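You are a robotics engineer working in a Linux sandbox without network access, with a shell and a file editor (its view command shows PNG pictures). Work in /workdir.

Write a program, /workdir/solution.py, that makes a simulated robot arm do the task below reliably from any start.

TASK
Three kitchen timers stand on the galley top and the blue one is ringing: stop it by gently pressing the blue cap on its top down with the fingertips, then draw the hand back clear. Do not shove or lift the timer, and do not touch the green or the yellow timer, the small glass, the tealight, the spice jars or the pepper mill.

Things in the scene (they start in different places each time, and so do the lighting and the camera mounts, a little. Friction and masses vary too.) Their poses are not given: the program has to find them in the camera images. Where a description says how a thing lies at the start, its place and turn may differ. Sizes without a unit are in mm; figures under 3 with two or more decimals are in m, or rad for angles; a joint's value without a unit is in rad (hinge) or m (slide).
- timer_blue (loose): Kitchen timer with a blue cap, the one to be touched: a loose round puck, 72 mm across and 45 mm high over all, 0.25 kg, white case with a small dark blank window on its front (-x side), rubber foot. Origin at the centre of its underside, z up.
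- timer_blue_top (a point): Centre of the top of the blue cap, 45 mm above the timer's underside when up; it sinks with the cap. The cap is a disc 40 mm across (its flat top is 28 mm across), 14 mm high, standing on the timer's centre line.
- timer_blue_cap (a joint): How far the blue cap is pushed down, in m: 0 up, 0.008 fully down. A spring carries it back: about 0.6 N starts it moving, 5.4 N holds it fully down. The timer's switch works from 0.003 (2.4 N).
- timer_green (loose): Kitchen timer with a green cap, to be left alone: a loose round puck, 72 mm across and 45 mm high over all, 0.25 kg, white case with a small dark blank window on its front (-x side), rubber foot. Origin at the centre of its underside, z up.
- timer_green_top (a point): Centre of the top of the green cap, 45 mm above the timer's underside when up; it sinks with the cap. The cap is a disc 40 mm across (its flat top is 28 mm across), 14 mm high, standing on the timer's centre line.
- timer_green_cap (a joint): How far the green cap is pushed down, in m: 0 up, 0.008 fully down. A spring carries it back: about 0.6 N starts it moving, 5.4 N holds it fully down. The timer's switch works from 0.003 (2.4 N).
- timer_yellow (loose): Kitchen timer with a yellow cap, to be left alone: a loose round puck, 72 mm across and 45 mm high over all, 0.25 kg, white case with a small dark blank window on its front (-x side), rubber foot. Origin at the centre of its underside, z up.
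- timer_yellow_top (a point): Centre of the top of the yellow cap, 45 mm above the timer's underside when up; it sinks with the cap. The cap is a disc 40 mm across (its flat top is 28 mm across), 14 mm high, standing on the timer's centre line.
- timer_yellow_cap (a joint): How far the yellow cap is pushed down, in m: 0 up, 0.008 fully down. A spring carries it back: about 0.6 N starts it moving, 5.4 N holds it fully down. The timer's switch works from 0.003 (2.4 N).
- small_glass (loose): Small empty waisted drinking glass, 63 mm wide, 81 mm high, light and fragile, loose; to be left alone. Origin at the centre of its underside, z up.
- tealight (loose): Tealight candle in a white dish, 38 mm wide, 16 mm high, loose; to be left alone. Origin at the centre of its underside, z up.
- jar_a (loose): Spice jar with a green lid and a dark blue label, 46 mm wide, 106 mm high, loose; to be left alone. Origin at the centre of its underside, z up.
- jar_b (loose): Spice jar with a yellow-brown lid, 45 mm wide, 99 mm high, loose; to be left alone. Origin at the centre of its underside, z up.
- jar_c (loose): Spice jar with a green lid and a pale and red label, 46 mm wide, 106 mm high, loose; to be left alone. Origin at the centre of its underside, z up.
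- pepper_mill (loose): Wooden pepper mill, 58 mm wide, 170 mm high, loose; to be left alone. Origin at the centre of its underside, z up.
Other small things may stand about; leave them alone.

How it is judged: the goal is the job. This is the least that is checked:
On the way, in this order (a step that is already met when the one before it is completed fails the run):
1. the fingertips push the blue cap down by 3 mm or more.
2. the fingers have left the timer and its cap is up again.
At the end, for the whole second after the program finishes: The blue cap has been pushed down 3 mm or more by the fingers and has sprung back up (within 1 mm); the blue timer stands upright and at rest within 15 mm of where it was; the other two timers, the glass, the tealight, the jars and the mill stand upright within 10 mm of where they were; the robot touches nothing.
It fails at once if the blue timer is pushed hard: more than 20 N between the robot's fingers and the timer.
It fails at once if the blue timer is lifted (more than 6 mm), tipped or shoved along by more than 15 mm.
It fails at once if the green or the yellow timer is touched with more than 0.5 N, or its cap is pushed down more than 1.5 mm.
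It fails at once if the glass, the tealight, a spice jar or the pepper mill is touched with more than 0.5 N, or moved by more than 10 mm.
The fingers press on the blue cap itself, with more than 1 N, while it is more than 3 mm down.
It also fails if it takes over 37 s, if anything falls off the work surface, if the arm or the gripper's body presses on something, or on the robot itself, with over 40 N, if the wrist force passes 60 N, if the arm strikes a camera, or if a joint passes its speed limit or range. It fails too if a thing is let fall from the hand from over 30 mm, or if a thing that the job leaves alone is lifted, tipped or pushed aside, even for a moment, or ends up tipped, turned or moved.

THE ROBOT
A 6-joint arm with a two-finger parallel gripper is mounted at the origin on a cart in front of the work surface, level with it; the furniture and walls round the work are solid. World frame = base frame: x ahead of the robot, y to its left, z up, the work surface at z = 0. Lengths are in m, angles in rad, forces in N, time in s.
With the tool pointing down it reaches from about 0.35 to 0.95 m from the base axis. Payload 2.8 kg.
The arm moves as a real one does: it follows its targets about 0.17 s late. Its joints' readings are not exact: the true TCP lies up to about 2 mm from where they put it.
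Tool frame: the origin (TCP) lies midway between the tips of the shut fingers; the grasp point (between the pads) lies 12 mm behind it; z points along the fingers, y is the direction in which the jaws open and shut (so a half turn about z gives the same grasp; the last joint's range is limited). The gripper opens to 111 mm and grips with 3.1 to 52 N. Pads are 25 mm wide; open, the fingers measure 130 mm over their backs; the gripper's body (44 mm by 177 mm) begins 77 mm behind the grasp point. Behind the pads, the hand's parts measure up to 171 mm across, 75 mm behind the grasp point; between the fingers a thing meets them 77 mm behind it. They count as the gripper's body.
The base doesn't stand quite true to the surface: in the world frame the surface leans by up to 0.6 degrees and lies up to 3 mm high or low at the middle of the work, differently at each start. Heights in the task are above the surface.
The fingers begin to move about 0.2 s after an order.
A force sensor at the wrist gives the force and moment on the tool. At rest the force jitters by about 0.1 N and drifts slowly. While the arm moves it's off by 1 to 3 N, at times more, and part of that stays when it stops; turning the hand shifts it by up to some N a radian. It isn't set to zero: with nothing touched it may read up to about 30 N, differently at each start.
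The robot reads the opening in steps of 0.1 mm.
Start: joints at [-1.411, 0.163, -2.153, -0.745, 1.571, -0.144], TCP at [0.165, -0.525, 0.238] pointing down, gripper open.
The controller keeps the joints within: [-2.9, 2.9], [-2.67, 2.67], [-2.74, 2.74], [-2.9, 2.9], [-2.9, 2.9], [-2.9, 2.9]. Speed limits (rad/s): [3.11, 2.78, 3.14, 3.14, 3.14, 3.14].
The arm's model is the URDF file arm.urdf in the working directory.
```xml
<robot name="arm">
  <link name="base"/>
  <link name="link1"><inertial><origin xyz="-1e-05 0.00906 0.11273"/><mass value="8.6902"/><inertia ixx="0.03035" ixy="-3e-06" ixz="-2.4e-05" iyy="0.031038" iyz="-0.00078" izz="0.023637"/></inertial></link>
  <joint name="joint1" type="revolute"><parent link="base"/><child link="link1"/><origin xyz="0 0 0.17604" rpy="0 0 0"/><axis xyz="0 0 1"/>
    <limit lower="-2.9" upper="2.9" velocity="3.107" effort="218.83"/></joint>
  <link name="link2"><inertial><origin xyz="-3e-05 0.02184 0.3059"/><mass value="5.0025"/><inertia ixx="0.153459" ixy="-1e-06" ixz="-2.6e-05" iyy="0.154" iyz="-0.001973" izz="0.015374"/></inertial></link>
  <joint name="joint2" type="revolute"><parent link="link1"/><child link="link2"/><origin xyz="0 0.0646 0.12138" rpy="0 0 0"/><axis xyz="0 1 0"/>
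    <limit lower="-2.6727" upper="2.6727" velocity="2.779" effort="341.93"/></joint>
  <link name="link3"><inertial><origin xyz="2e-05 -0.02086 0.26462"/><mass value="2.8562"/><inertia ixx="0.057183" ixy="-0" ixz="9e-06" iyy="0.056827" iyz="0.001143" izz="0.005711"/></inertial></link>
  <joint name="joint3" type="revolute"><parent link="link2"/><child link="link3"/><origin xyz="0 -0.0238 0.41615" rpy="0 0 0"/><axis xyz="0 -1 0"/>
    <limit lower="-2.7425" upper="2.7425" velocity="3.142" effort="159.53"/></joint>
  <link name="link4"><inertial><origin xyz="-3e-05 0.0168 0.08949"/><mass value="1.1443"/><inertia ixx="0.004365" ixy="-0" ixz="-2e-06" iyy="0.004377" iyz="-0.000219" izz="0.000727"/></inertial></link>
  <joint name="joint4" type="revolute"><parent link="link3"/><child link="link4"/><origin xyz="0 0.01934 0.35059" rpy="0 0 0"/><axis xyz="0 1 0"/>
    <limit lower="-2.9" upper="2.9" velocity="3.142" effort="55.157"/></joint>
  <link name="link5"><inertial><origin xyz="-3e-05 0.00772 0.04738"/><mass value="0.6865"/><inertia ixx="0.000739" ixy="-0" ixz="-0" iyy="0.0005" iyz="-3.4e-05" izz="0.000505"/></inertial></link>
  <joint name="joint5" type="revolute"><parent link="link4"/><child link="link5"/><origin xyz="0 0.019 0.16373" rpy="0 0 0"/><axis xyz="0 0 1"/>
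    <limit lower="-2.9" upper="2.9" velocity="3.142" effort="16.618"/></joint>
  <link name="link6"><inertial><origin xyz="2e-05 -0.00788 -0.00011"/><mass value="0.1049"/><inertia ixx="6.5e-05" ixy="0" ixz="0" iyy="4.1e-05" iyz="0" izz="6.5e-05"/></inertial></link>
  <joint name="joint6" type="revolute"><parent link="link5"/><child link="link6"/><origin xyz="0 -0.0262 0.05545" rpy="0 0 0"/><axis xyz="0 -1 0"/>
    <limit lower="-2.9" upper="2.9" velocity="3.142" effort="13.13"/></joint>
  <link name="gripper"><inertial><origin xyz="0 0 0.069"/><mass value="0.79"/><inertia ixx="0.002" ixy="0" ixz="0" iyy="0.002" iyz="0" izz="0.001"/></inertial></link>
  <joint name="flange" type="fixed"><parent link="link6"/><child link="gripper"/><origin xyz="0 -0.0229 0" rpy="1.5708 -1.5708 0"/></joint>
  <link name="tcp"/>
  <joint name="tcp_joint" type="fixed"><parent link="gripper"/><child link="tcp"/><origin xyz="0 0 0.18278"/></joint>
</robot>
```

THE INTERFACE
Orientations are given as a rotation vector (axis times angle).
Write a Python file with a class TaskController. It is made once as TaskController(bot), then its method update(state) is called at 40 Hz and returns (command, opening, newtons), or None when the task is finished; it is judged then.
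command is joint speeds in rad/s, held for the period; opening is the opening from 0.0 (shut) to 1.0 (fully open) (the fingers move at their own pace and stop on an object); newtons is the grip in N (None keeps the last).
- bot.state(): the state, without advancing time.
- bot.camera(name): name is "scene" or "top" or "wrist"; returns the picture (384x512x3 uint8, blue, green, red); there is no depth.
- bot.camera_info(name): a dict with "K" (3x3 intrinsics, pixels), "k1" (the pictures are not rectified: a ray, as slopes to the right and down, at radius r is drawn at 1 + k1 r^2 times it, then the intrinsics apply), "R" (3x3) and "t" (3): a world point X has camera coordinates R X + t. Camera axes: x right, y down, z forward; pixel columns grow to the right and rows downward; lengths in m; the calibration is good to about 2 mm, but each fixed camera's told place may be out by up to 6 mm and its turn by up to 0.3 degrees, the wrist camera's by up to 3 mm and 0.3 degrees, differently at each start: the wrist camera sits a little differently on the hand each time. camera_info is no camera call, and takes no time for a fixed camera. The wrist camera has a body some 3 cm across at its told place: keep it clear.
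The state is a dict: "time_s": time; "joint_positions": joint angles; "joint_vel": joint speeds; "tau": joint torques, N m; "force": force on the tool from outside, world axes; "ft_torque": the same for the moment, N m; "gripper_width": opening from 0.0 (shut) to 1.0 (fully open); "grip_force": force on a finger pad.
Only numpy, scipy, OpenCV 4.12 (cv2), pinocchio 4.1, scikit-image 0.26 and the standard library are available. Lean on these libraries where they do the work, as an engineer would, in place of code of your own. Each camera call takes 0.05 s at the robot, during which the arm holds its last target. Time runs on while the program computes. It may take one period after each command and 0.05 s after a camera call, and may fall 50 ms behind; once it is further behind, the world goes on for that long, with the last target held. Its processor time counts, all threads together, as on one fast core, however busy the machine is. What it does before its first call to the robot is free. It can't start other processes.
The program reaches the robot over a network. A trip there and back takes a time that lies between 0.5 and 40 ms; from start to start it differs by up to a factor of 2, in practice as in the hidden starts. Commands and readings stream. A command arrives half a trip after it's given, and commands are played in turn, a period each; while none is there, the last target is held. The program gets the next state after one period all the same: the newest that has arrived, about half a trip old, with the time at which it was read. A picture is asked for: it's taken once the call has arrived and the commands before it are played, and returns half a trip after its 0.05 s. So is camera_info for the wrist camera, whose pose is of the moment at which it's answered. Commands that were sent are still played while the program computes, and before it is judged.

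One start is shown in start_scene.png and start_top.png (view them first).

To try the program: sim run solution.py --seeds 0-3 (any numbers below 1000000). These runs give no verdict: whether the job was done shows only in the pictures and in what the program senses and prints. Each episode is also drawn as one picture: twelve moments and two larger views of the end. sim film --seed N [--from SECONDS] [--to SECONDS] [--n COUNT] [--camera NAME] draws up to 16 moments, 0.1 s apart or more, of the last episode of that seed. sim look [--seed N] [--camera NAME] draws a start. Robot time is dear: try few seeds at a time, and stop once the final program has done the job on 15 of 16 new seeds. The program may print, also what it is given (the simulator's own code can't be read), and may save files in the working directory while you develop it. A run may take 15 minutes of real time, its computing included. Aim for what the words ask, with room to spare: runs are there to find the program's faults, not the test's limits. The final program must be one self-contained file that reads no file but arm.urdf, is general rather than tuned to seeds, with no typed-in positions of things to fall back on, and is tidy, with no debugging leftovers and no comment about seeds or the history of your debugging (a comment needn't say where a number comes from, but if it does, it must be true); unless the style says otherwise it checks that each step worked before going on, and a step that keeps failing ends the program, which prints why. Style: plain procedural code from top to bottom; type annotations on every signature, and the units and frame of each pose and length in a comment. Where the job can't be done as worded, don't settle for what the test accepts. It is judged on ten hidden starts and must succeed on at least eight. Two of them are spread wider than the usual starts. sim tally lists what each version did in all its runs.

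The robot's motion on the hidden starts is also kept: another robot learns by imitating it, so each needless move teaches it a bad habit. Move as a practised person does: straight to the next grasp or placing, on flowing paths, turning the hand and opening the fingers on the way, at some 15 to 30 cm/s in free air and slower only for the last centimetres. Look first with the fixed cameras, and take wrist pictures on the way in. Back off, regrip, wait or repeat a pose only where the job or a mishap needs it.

View /workdir/start_scene.png

View /workdir/start_top.png

```bash
cd /workdir; ls -la; sim --help; cat arm.urdf | head -50; nproc
```

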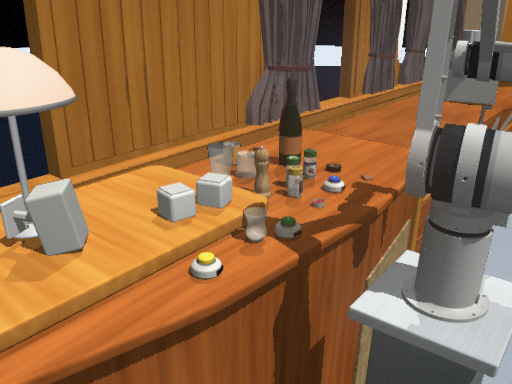

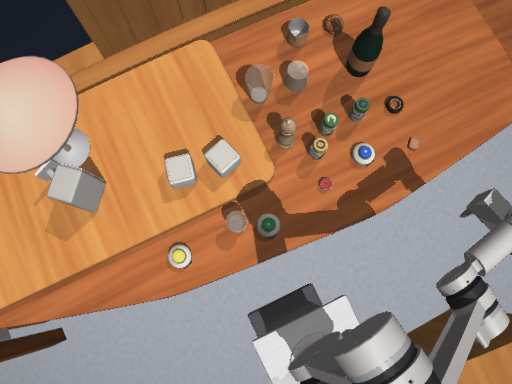

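```text
total 556
drwxr-xr-x  3 agent agent   4096 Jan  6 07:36 .
drwxr-xr-x 23 root  root    4096 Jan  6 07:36 ..
-rw-r--r--  1 agent agent   3052 Jan  1  1970 arm.urdf
drwxr-xr-x  2 agent agent   4096 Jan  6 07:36 pics
-rw-r--r--  1 agent agent 312097 Jan  1  1970 start_scene.png
-rw-r--r--  1 agent agent 236068 Jan  1  1970 start_top.png
usage: sim [-h] {run,look,film,tally} ...

positional arguments:
  {run,look,film,tally}

options:
  -h, --help            show this help message and exit
<robot name="arm">
  <link name="base"/>
  <link name="link1"><inertial><origin xyz="-1e-05 0.00906 0.11273"/><mass value="8.6902"/><inertia ixx="0.03035" ixy="-3e-06" ixz="-2.4e-05" iyy="0.031038" iyz="-0.00078" izz="0.023637"/></inertial></link>
  <joint name="joint1" type="revolute"><parent link="base"/><child link="link1"/><origin xyz="0 0 0.17604" rpy="0 0 0"/><axis xyz="0 0 1"/>
    <limit lower="-2.9" upper="2.9" velocity="3.107" effort="218.83"/></joint>
  <link name="link2"><inertial><origin xyz="-3e-05 0.02184 0.3059"/><mass value="5.0025"/><inertia ixx="0.153459" ixy="-1e-06" ixz="-2.6e-05" iyy="0.154" iyz="-0.001973" izz="0.015374"/></inertial></link>
  <joint name="joint2" type="revolute"><parent link="link1"/><child link="link2"/><origin xyz="0 0.0646 0.12138" rpy="0 0 0"/><axis xyz="0 1 0"/>
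    <limit lower="-2.6727" upper="2.6727" velocity="2.779" effort="341.93"/></joint>
  <link name="link3"><inertial><origin xyz="2e-05 -0.02086 0.26462"/><mass value="2.8562"/><inertia ixx="0.057183" ixy="-0" ixz="9e-06" iyy="0.056827" iyz="0.001143" izz="0.005711"/></inertial></link>
  <joint name="joint3" type="revolute"><parent link="link2"/><child link="link3"/><origin xyz="0 -0.0238 0.41615" rpy="0 0 0"/><axis xyz="0 -1 0"/>
    <limit lower="-2.7425" upper="2.7425" velocity="3.142" effort="159.53"/></joint>
  <link name="link4"><inertial><origin xyz="-3e-05 0.0168 0.08949"/><mass value="1.1443"/><inertia ixx="0.004365" ixy="-0" ixz="-2e-06" iyy="0.004377" iyz="-0.000219" izz="0.000727"/></inertial></link>
  <joint name="joint4" type="revolute"><parent link="link3"/><child link="link4"/><origin xyz="0 0.01934 0.35059" rpy="0 0 0"/><axis xyz="0 1 0"/>
    <limit lower="-2.9" upper="2.9" velocity="3.142" effort="55.157"/></joint>
  <link name="link5"><inertial><origin xyz="-3e-05 0.00772 0.04738"/><mass value="0.6865"/><inertia ixx="0.000739" ixy="-0" ixz="-0" iyy="0.0005" iyz="-3.4e-05" izz="0.000505"/></inertial></link>
  <joint name="joint5" type="revolute"><parent link="link4"/><child link="link5"/><origin xyz="0 0.019 0.16373" rpy="0 0 0"/><axis xyz="0 0 1"/>
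    <limit lower="-2.9" upper="2.9" velocity="3.142" effort="16.618"/></joint>
  <link name="link6"><inertial><origin xyz="2e-05 -0.00788 -0.00011"/><mass value="0.1049"/><inertia ixx="6.5e-05" ixy="0" ixz="0" iyy="4.1e-05" iyz="0" izz="6.5e-05"/></inertial></link>
  <joint name="joint6" type="revolute"><parent link="link5"/><child link="link6"/><origin xyz="0 -0.0262 0.05545" rpy="0 0 0"/><axis xyz="0 -1 0"/>
    <limit lower="-2.9" upper="2.9" velocity="3.142" effort="13.13"/></joint>
  <link name="gripper"><inertial><origin xyz="0 0 0.069"/><mass value="0.79"/><inertia ixx="0.002" ixy="0" ixz="0" iyy="0.002" iyz="0" izz="0.001"/></inertial></link>
  <joint name="flange" type="fixed"><parent link="link6"/><child link="gripper"/><origin xyz="0 -0.0229 0" rpy="1.5708 -1.5708 0"/></joint>
  <link name="tcp"/>
  <joint name="tcp_joint" type="fixed"><parent link="gripper"/><child link="tcp"/><origin xyz="0 0 0.18278"/></joint>
</robot>4
```

```bash
cd /workdir; sim run --help; sim look --help; sim film --help; for s in 1 2 3 4 5 6 7 8; do sim look --seed $s --camera top; done; sim look --seed 1 --camera wrist; ls pics
```

```text
usage: sim run [-h] [--seeds SEEDS] [--film] program

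positional arguments:
  program

options:
  -h, --help     show this help message and exit
  --seeds SEEDS
  --film
usage: sim look [-h] [--seed SEED] [--camera CAMERA]

options:
  -h, --help       show this help message and exit
  --seed SEED
  --camera CAMERA
usage: sim film [-h] [--seed SEED] [--from START] [--to STOP] [--n N]
                [--camera CAMERA]

options:
  -h, --help       show this help message and exit
  --seed SEED
  --from START
  --to STOP
  --n N
  --camera CAMERA
picture: /workdir/pics/look_1.png
picture: /workdir/pics/look_2.png
picture: /workdir/pics/look_3.png
picture: /workdir/pics/look_4.png
picture: /workdir/pics/look_5.png
picture: /workdir/pics/look_6.png
picture: /workdir/pics/look_7.png
picture: /workdir/pics/look_8.png
picture: /workdir/pics/look_9.png
look_1.png
look_2.png
look_3.png
look_4.png
look_5.png
look_6.png
look_7.png
look_8.png
look_9.png
```

```bash
cd /workdir; for s in 9 10 11 12; do sim look --seed $s --camera top; done; python3 -c "
import cv2,numpy as np
ims=[cv2.imread(f'pics/look_{i}.png') for i in range(1,14)]
print([i.shape for i in ims])
w=ims.pop(8)
ims=[cv2.resize(i,(512,384)) for i in ims]
cv2.imwrite('m.png',np.vstack([np.hstack(ims[i:i+3]) for i in range(0,12,3)]))
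"
```

View /workdir/m.png

View /workdir/pics/look_9.png

```text
picture: /workdir/pics/look_10.png
picture: /workdir/pics/look_11.png
picture: /workdir/pics/look_12.png
picture: /workdir/pics/look_13.png
[(384, 512, 3), (384, 512, 3), (384, 512, 3), (384, 512, 3), (384, 512, 3), (384, 512, 3), (384, 512, 3), (384, 512, 3), (384, 512, 3), (384, 512, 3), (384, 512, 3), (384, 512, 3), (384, 512, 3)]
```

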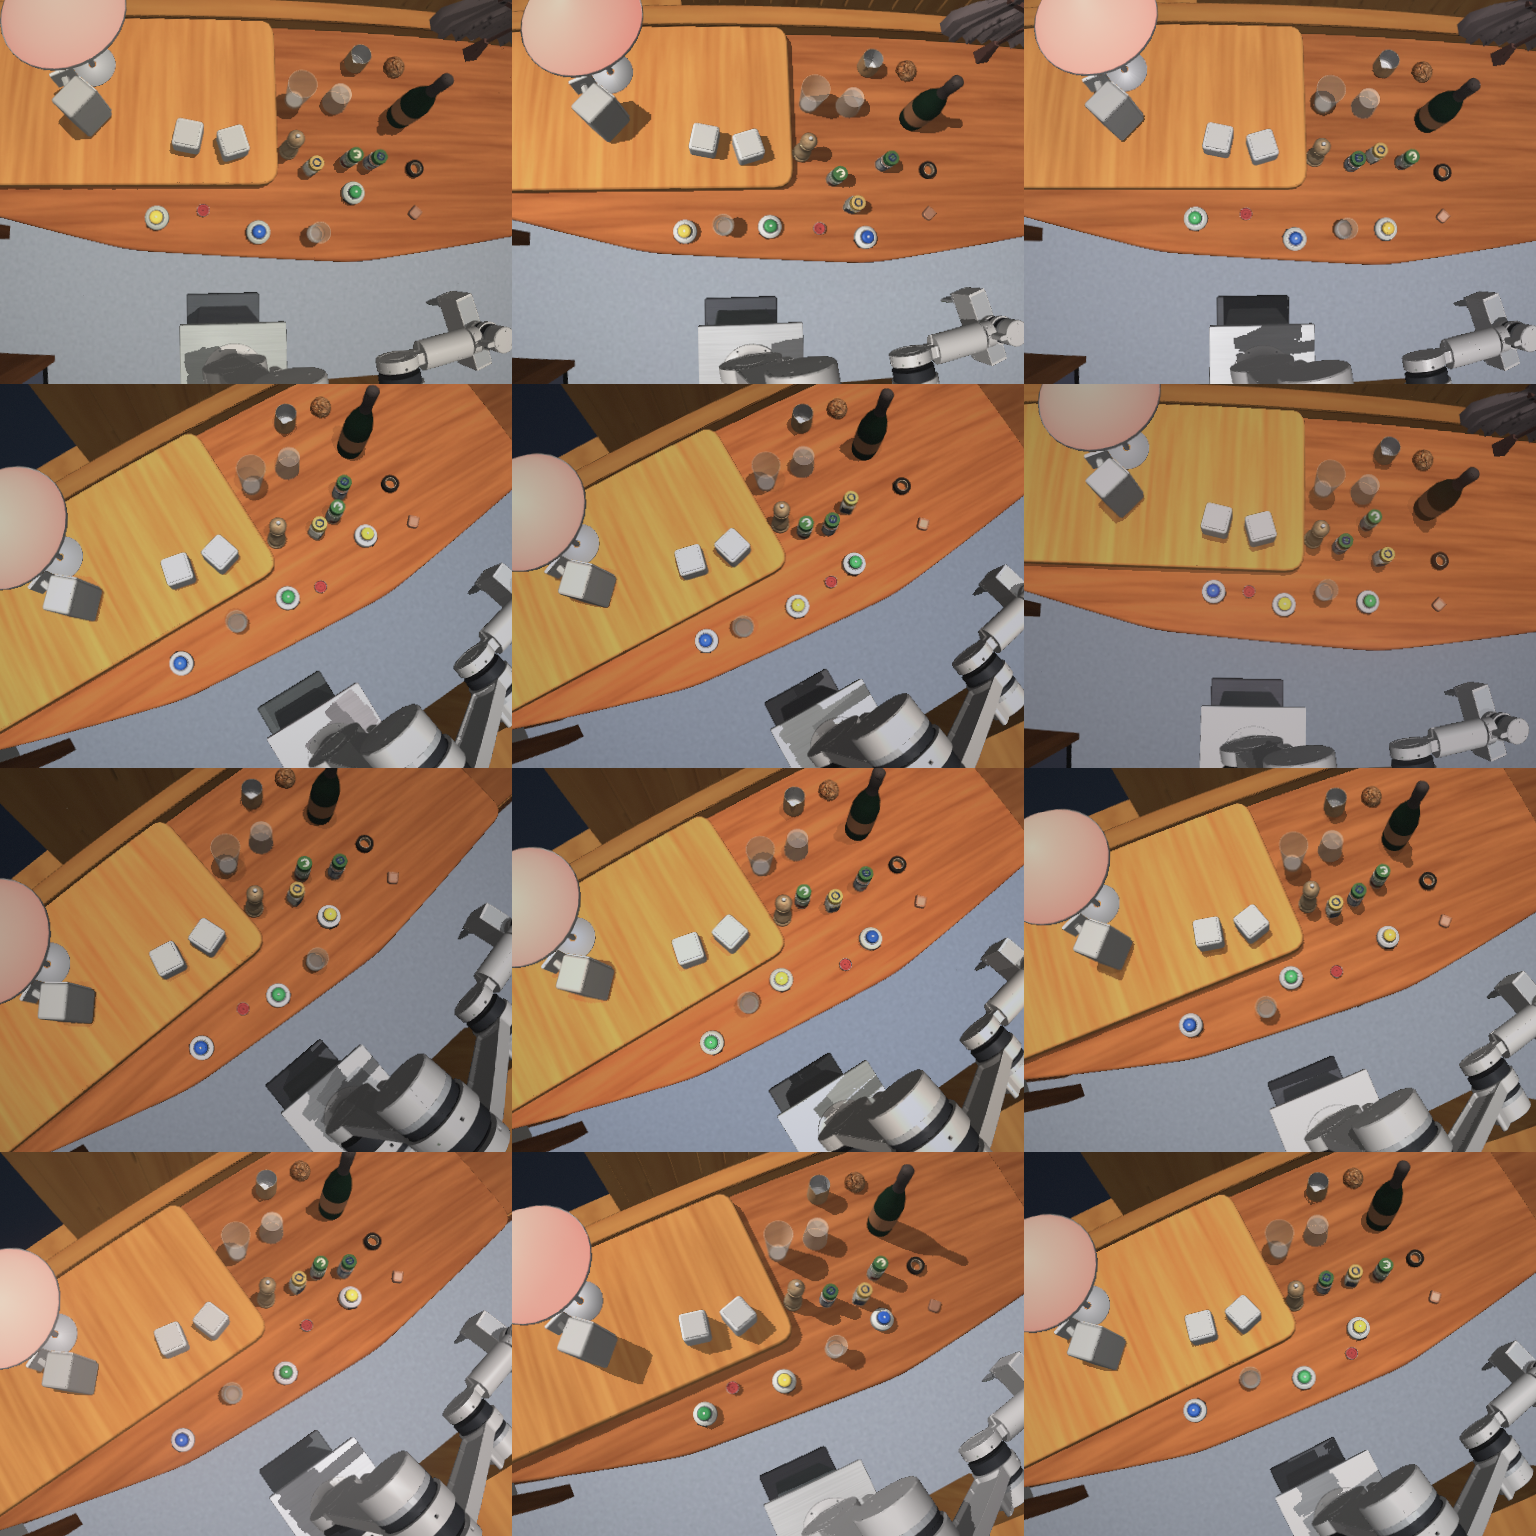

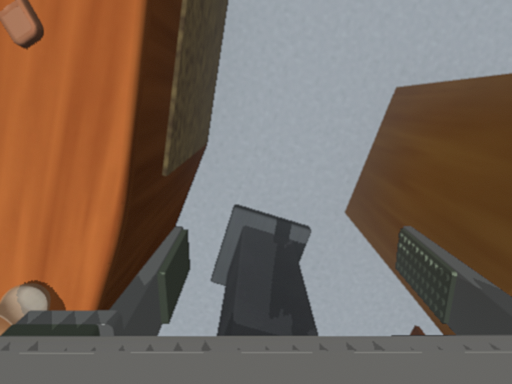

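```bash
cd /workdir; mkdir -p data; cat > probe.py <<'E'
import numpy as np, pickle, time, glob
class TaskController:
    def __init__(s,bot):
        d={'state':bot.state()}
        for n in ('top','scene','wrist'):
            d[n]=(bot.camera(n),bot.camera_info(n))
        k=len(glob.glob('data/p_*.pkl'))
        pickle.dump(d,open(f'data/p_{time.time():.3f}.pkl','wb'))
        np.set_printoptions(precision=4,suppress=True)
        print(d['state'])
        for n in ('top','scene','wrist'):
            i=d[n][1];R=np.array(i['R']);print(n,np.array(i['K']).ravel(),i['k1'],-R.T@np.array(i['t']),R.ravel())
    def update(s,st): return None
E
sim run probe.py --seeds 11-12; ls data pics; sim tally
```

```text
seed 11: ran (1.53 s)
  peaks (forces smoothed over 0.04 s; joint_speed as a share of its limit): {'wrist_N': 0.03, 'joint_speed': 0.0}
  printed:
    {'time_s': 0.0, 'joint_positions': array([-1.4114,  0.1631, -2.1538, -0.7445,  1.5708, -0.1444]), 'joint_vel': array([ 0.0001, -0.0003,  0.0001, -0.0004, -0.0001, -0.0004]), 'tau': array([ -0.0417, -22.8673,  22.242 ,  -4.3544,  -0.0007,  -0.0142]), 'force': array([-3.5375,  2.35  , -2.8256]), 'ft_torque': array([ 0.0214, -0.0056, -0.0256]), 'grip_force': 0.0, 'gripper_width': 0.9996034607065609}
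    top [443.4557   0.     253.0346   0.     443.4557 186.3829   0.       0.
       1.    ] -0.1615597533378654 [0.3214 0.0792 1.3361] [-0.4121 -0.9111  0.0055 -0.8892  0.4009 -0.2204  0.1986 -0.0958 -0.9754]
    scene [455.9257   0.     260.4479   0.     455.9257 200.0007   0.       0.
       1.    ] -0.09473791398902266 [-0.1969  0.9158  0.5714] [-0.7749 -0.6317  0.0215 -0.2613  0.2892 -0.9209  0.5756 -0.7192 -0.3891]
    wrist [327.8817   0.     253.9729   0.     327.8817 191.791    0.       0.
       1.    ] -0.004431218561055868 [ 0.2085 -0.5888  0.4007] [-0.9543 -0.299   0.0004 -0.2882  0.9202  0.265  -0.0796  0.2528 -0.9642]
seed 12: ran (1.54 s)
  peaks (forces smoothed over 0.04 s; joint_speed as a share of its limit): {'wrist_N': 0.01, 'joint_speed': 0.0}
  printed:
    {'time_s': 0.0, 'joint_positions': array([-1.4114,  0.1631, -2.1538, -0.7445,  1.5708, -0.1444]), 'joint_vel': array([ 0.0002,  0.0005, -0.0001, -0.0001, -0.0001,  0.0004]), 'tau': array([ -0.0908, -30.3644,  16.5207,  -4.3646,  -0.0178,   0.0055]), 'force': array([ 2.1929,  5.7906, -1.4971]), 'ft_torque': array([-0.2657,  0.1376,  0.2083]), 'grip_force': 0.0, 'gripper_width': 0.9996034607065609}
    top [443.4557   0.     253.0346   0.     443.4557 186.3829   0.       0.
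       1.    ] -0.1615597533378654 [0.3213 0.0751 1.3709] [-0.451  -0.8925  0.0038 -0.8728  0.4402 -0.2106  0.1863 -0.0983 -0.9776]
    scene [455.9257   0.     260.4479   0.     455.9257 200.0007   0.       0.
       1.    ] -0.09473791398902266 [-0.1695  0.908   0.5667] [-0.804  -0.5946 -0.0035 -0.2236  0.3078 -0.9248  0.5509 -0.7428 -0.3804]
    wrist [327.8817   0.     253.9729   0.     327.8817 191.791    0.       0.
       1.    ] -0.004431218561055868 [ 0.2085 -0.5888  0.4007] [-0.9543 -0.299   0.0004 -0.2882  0.9202  0.265  -0.0796  0.2528 -0.9643]
2 run
data:
p_1799221078.529.pkl
p_1799221078.668.pkl

pics:
look_1.png
look_10.png
look_11.png
look_12.png
look_13.png
look_2.png
look_3.png
look_4.png
look_5.png
look_6.png
look_7.png
look_8.png
look_9.png
version 1, probe.py: 2 runs, on seeds 11-12; peak wrist force 0 N, highest fall 0 mm, largest shift of a thing to be left alone 0 mm
The program as it stands hasn't run.
```

```bash
cd /workdir; cat > an.py <<'E'
import numpy as np,pickle,glob,cv2,pinocchio as pin
np.set_printoptions(precision=4,suppress=True)
m=pin.buildModelFromUrdf('arm.urdf');D=m.createData()
rows=[]
for f in sorted(glob.glob('data/p_*.pkl')):
    d=pickle.load(open(f,'rb'))
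    q=d['state']['joint_positions'];pin.framesForwardKinematics(m,D,q);T=D.oMf[m.getFrameId('tcp')];print(T)
    i=d['wrist'][1];C=pin.SE3(i['R'],i['t']).inverse();print(T.inverse()*C)
    im,i=d['top']
    g=0.002
    xs=np.arange(1.1,-0.2,-g);ys=np.arange(0.8,-0.8,-g)
    X,Y=np.meshgrid(xs,ys,indexing='ij');P=np.stack([X,Y,0*X+0.0],-1).reshape(-1,3)
    uv=cv2.projectPoints(P,cv2.Rodrigues(i['R'])[0],i['t'],i['K'],np.array([i['k1'],0,0,0]))[0].reshape(X.shape+(2,)).astype('f4')
    o=cv2.remap(im,uv,None,cv2.INTER_CUBIC)
    for x in np.arange(0,1.1,.1): cv2.line(o,(0,int((1.1-x)/g)),(15,int((1.1-x)/g)),(0,255,0));cv2.putText(o,f'{x:.1f}',(15,int((1.1-x)/g)),0,.4,(0,255,0))
    for y in np.arange(-.7,.8,.1): cv2.putText(o,f'|{y:.1f}',(int((.8-y)/g),12),0,.4,(0,255,0))
    rows.append(np.hstack([o,cv2.resize(d['scene'][0],(866,o.shape[0]))]))
cv2.imwrite('m.png',np.vstack(rows))
E
python3 an.py
```

View /workdir/m.png

```text
  R =
    0.299143    -0.954208 -0.000241218
   -0.954207    -0.299143   0.00159368
 -0.00159286 -0.000246565    -0.999999
  p =  0.164463 -0.524362  0.237836

  R =
-0.000161323    -0.964671    -0.263458
           1 -0.000327009  0.000585039
-0.000650524    -0.263458     0.964671
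  p =  0.0743797 -0.0228329  -0.163026

  R =
    0.299149    -0.954206 -0.000241748
   -0.954205    -0.299149   0.00160593
 -0.00160471 -0.000249737    -0.999999
  p =  0.164462 -0.524362  0.237834

  R =
-0.000167116    -0.964674    -0.263446
           1 -0.000333194  0.000585726
-0.000652813    -0.263446     0.964674
  p =  0.074378 -0.022836 -0.163026
```

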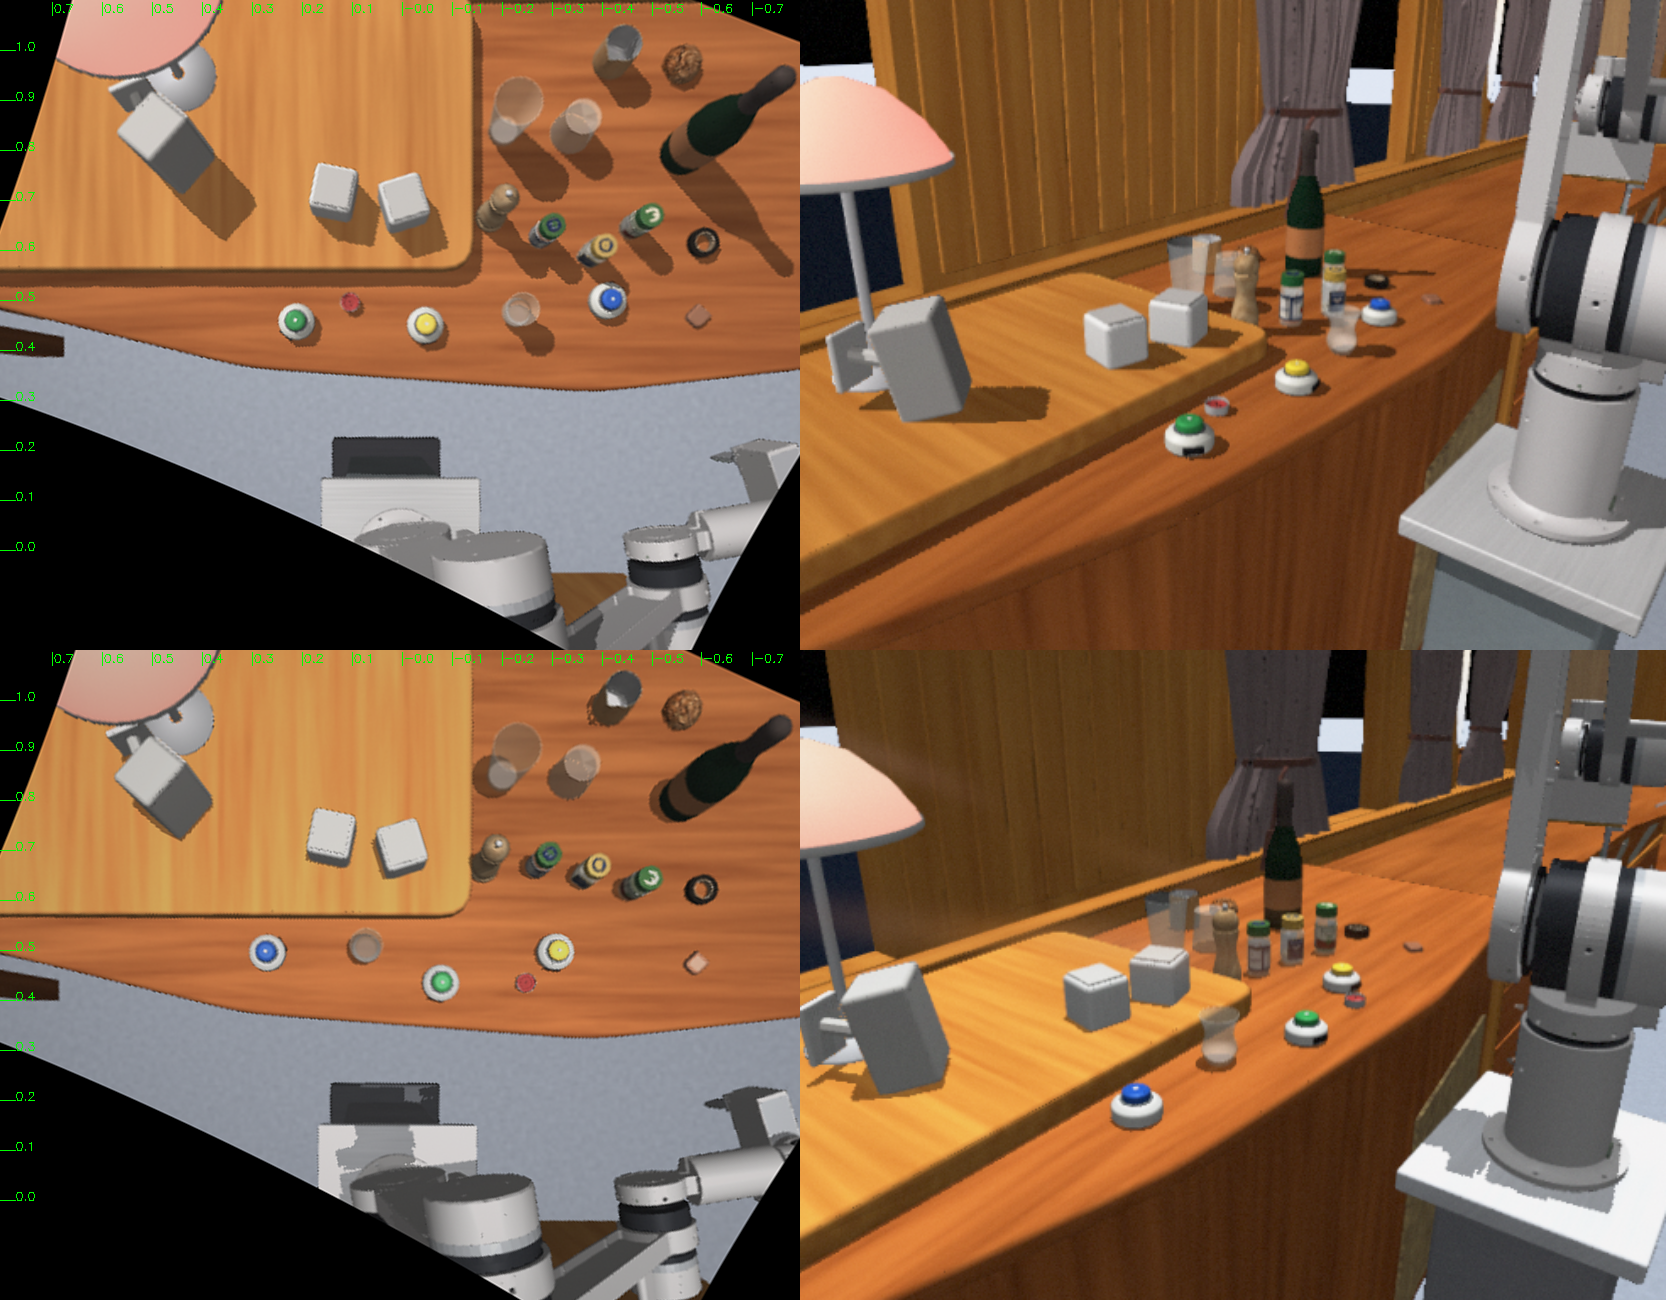

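```bash
cd /workdir; cat > solution.py <<'E'
"""Stop the blue kitchen timer: find its cap, press it with the shut fingertips, draw back.

Units are m, rad, s and N. Points and poses are in the world (= robot base) frame
unless a comment names another; pixels are (column, row).
"""
from collections.abc import Generator
from dataclasses import dataclass
from typing import Any

import cv2
import numpy as np
import pinocchio as pin
from scipy.interpolate import BPoly, interp1d

State = dict[str, Any]
Command = tuple[np.ndarray, float, float]  # joint speeds (rad/s), opening (0..1), grip (N)
Steps = Generator[Command, None, Any]      # yields one command per control period

PERIOD = 0.025  # s
UP = np.array([0.0, 0.0, 1.0])  # unit vector, world

# The timer, in its own frame (origin under its centre, z up), m.
CAP_TOP = 0.045
CAP_RINGS = ((0.020, 0.031), (0.020, 0.039), (0.014, 0.045))  # (radius, height) of the cap's outline
CASE_RING = (0.027, 0.031)  # (radius, height) of a circle on the white case round the cap
CAP_PRELOAD = 0.6  # N
CAP_RATE = 600.0   # N/m

SHUT, GRIP = 0.0, 10.0  # opening (0..1), N
PRESS_TURN = np.diag([1.0, -1.0, -1.0])

CRUISE_SPEED = 0.27  # m/s
TOUCH_SPEED = 0.012  # m/s
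ACCELERATION = 0.5   # m/s^2
LOOK_HEIGHT = 0.13
HOVER_HEIGHT = 0.02


class Failure(Exception):
    """A step did not work; the message says why."""


@dataclass
class Arm:
    bot: Any
    model: pin.Model
    data: pin.Data
    state: State
    target: np.ndarray


def tool_pose(arm: Arm, joints: np.ndarray) -> pin.SE3:
    pin.framesForwardKinematics(arm.model, arm.data, joints)
    return arm.data.oMf[arm.model.getFrameId("tcp")].copy()


def step_to(arm: Arm, point: np.ndarray, turn: np.ndarray) -> Command:
    joints = arm.target.copy()
    for _ in range(3):
        pose = tool_pose(arm, joints)
        error = np.r_[point - pose.translation, pin.log3(turn @ pose.rotation.T)]
        jacobian = pin.computeFrameJacobian(arm.model, arm.data, joints, arm.model.getFrameId("tcp"), pin.LOCAL_WORLD_ALIGNED)
        joints += np.linalg.solve(jacobian.T @ jacobian + 1e-6 * np.eye(6), jacobian.T @ error)
    speeds = (joints - arm.target) / PERIOD
    speeds /= max(1.0, np.max(np.abs(speeds) / (0.6 * arm.model.velocityLimit)))
    arm.target = arm.target + speeds * PERIOD
    return speeds, SHUT, GRIP


def project(points: np.ndarray, info: dict, pose: pin.SE3) -> np.ndarray:
    local = (points - pose.translation) @ pose.rotation
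    return cv2.projectPoints(local, np.zeros(3), np.zeros(3), np.asarray(info["K"]), np.array([info["k1"], 0, 0, 0]))[0].reshape(-1, 2).astype(np.float32)


def on_level(pixel: np.ndarray, height: float, info: dict, pose: pin.SE3) -> np.ndarray:
    slopes = cv2.undistortPoints(np.array([[pixel]], float), np.asarray(info["K"]), np.array([info["k1"], 0, 0, 0])).ravel()
    ray = pose.rotation @ np.r_[slopes, 1.0]
    return pose.translation + ray * (height - pose.translation[2]) / ray[2]


def ring(cap: np.ndarray, radius: float, height: float) -> np.ndarray:
    angles = np.linspace(0, 2 * np.pi, 36, endpoint=False)
    return cap + np.c_[radius * np.cos(angles), radius * np.sin(angles), np.full(36, height - CAP_TOP)]


def centroid(polygon: np.ndarray) -> np.ndarray:
    m = cv2.moments(polygon)
    return np.array([m["m10"], m["m01"]]) / m["m00"]


def find_cap(picture: np.ndarray, info: dict, pose: pin.SE3) -> np.ndarray | None:
    hsv = cv2.cvtColor(picture, cv2.COLOR_BGR2HSV)
    blue = cv2.inRange(hsv, (100, 110, 45), (128, 255, 255))
    best, best_match = None, 0.55
    for contour in cv2.findContours(blue, cv2.RETR_EXTERNAL, cv2.CHAIN_APPROX_NONE)[0]:
        if cv2.contourArea(contour) < 20:
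            continue
        blob = cv2.convexHull(contour).astype(np.float32)
        cap = seen = on_level(centroid(blob), CAP_TOP, info, pose)
        for _ in range(3):
            outline = cv2.convexHull(project(np.vstack([ring(cap, *r) for r in CAP_RINGS]), info, pose))
            cap = cap + seen - on_level(centroid(outline), CAP_TOP, info, pose)
        shared = cv2.intersectConvexConvex(blob, outline)[0]
        match = shared / (cv2.contourArea(blob) + cv2.contourArea(outline) - shared)
        case = cv2.remap(hsv, project(ring(cap, *CASE_RING), info, pose)[None], None, cv2.INTER_NEAREST)[0]
        white = np.mean((case[:, 1] < 70) & (case[:, 2] > 80))
        if white > 0.5 and match > best_match:
            best, best_match = cap, match
    return best


def camera_pose(info: dict) -> pin.SE3:
    return pin.SE3(np.asarray(info["R"]), np.asarray(info["t"])).inverse()


def ease(share: float) -> float:
    share = float(np.clip(share, 0, 1))
    return share * share * (3 - 2 * share)


def curve(controls: list[np.ndarray]) -> tuple[interp1d, float]:
    points = BPoly(np.array(controls)[:, None], [0, 1])(np.linspace(0, 1, 400))
    lengths = np.r_[0, np.cumsum(np.linalg.norm(np.diff(points, axis=0), axis=1))]
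    return interp1d(lengths, points, axis=0), lengths[-1]


def pace(length: float, end_speed: float) -> Generator[float, None, None]:
    done, speed = 0.0, 0.0
    while done < length:
        braking = np.sqrt(end_speed ** 2 + 2 * ACCELERATION * max(length - done - speed * PERIOD, 0))
        speed = min(CRUISE_SPEED, speed + ACCELERATION * PERIOD, braking)
        done = min(length, done + speed * PERIOD)
        yield done


def job(arm: Arm) -> Steps:
    bot = arm.bot
    info = bot.camera_info("top")
    cap = find_cap(bot.camera("top"), info, camera_pose(info))
    wrist = bot.camera_info("wrist")
    start = tool_pose(arm, arm.target)
    mount = start.inverse() * camera_pose(wrist)
    print("top", cap)
    above = np.r_[cap[:2], start.translation[2]]
    via = (start.translation + above) / 2
    via[:2] *= max(1.0, 0.5 / np.linalg.norm(via[:2]))
    path, length = curve([start.translation, via, above, above, cap + HOVER_HEIGHT * UP])
    swing = pin.log3(PRESS_TURN @ start.rotation.T)
    shift, looked = np.zeros(3), None
    for done in pace(length, TOUCH_SPEED):
        point = path(done)
        if looked is None and point[2] < cap[2] + LOOK_HEIGHT:
            picture = bot.camera("wrist")
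            state = bot.state()
            seen = find_cap(picture, wrist, tool_pose(arm, state["joint_positions"]) * mount)
            print("wrist", seen, arm.state["time_s"], state["time_s"])
            shift, looked = seen - cap, done
        if looked is not None:
            point = point + shift * ease((done - looked) / (length - looked))
        yield step_to(arm, point, pin.exp3(swing * ease(done / (length - 0.12))) @ start.rotation)
    forces = []
    while point[2] > cap[2] - 0.015:
        forces.append(arm.state["force"][2])
        if len(forces) > 24 and forces[-1] - np.median(forces[16:24]) > 2.6:
            break
        point = point - UP * TOUCH_SPEED * PERIOD
        yield step_to(arm, point, PRESS_TURN)
    for _ in range(24):
        yield step_to(arm, point, PRESS_TURN)
    bot.camera("wrist")
    path, length = curve([point, point + 0.12 * UP])
    for done in pace(length, 0.01):
        yield step_to(arm, path(done), PRESS_TURN)
    for _ in range(24):
        yield step_to(arm, path(done), PRESS_TURN)
    print("end", find_cap(bot.camera("wrist"), wrist, tool_pose(arm, bot.state()["joint_positions"]) * mount))


class TaskController:
    def __init__(self, bot: Any) -> None:
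        model = pin.buildModelFromUrdf("arm.urdf")
        state = bot.state()
        self.arm = Arm(bot, model, model.createData(), state, np.array(state["joint_positions"]))
        self.steps = job(self.arm)

    def update(self, state: State) -> Command | None:
        self.arm.state = state
        return next(self.steps, None)
E
cat > shim.py <<'E'

import pickle, time as _time
_TC = TaskController
class _Bot:
    def __init__(s, bot, log): s.b, s.log = bot, log
    def state(s):
        x = s.b.state(); s.log.append(('state', x)); return x
    def camera(s, n):
        x = s.b.camera(n); s.log.append(('cam', n, x)); return x
    def camera_info(s, n):
        x = s.b.camera_info(n); s.log.append(('info', n, x)); return x
class TaskController:
    def __init__(s, bot):
        s.log = []; s.c = _TC(_Bot(bot, s.log))
    def update(s, st):
        r = s.c.update(st)
        s.log.append(('tick', st, s.c.arm.target.copy()))
        if r is None: pickle.dump(s.log, open(f'data/r_{_time.time():.3f}.pkl', 'wb'))
        return r
E
cat > t1.py <<'E'
from solution import *
import pickle,glob
for f in sorted(glob.glob('data/p_*.pkl')):
    d=pickle.load(open(f,'rb'))
    for n in('top','scene'):
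        im,i=d[n];print(n,find_cap(im,i,camera_pose(i)))
E
python3 t1.py; cat solution.py shim.py > dev.py; sim run dev.py --seeds 11-12
```

```text
top [ 0.49693404 -0.4087653   0.045     ]
scene None
top [0.49291457 0.26419966 0.045     ]
scene [0.49324371 0.25655262 0.045     ]
seed 11: ran (8.7 s)
  peaks (forces smoothed over 0.04 s; joint_speed as a share of its limit): {'wrist_N': 4.44, 'joint_speed': 0.29}
  printed:
    top [ 0.49693404 -0.4087653   0.045     ]
    wrist [ 0.51524665 -0.40413174  0.045     ] 1.7083 1.775
    end [ 0.50344221 -0.40829114  0.045     ]
seed 12: ran (10.38 s)
  peaks (forces smoothed over 0.04 s; joint_speed as a share of its limit): {'wrist_N': 4.31, 'joint_speed': 0.26}
  printed:
    top [0.49291457 0.26419966 0.045     ]
    wrist [0.4955123  0.27255093 0.045     ] 3.5417 3.6167
    end [0.49180972 0.26117667 0.045     ]
seed 11 drawn, picture: /workdir/pics/film_4_11.png
seed 12 drawn, picture: /workdir/pics/film_4_12.png
2 run
```

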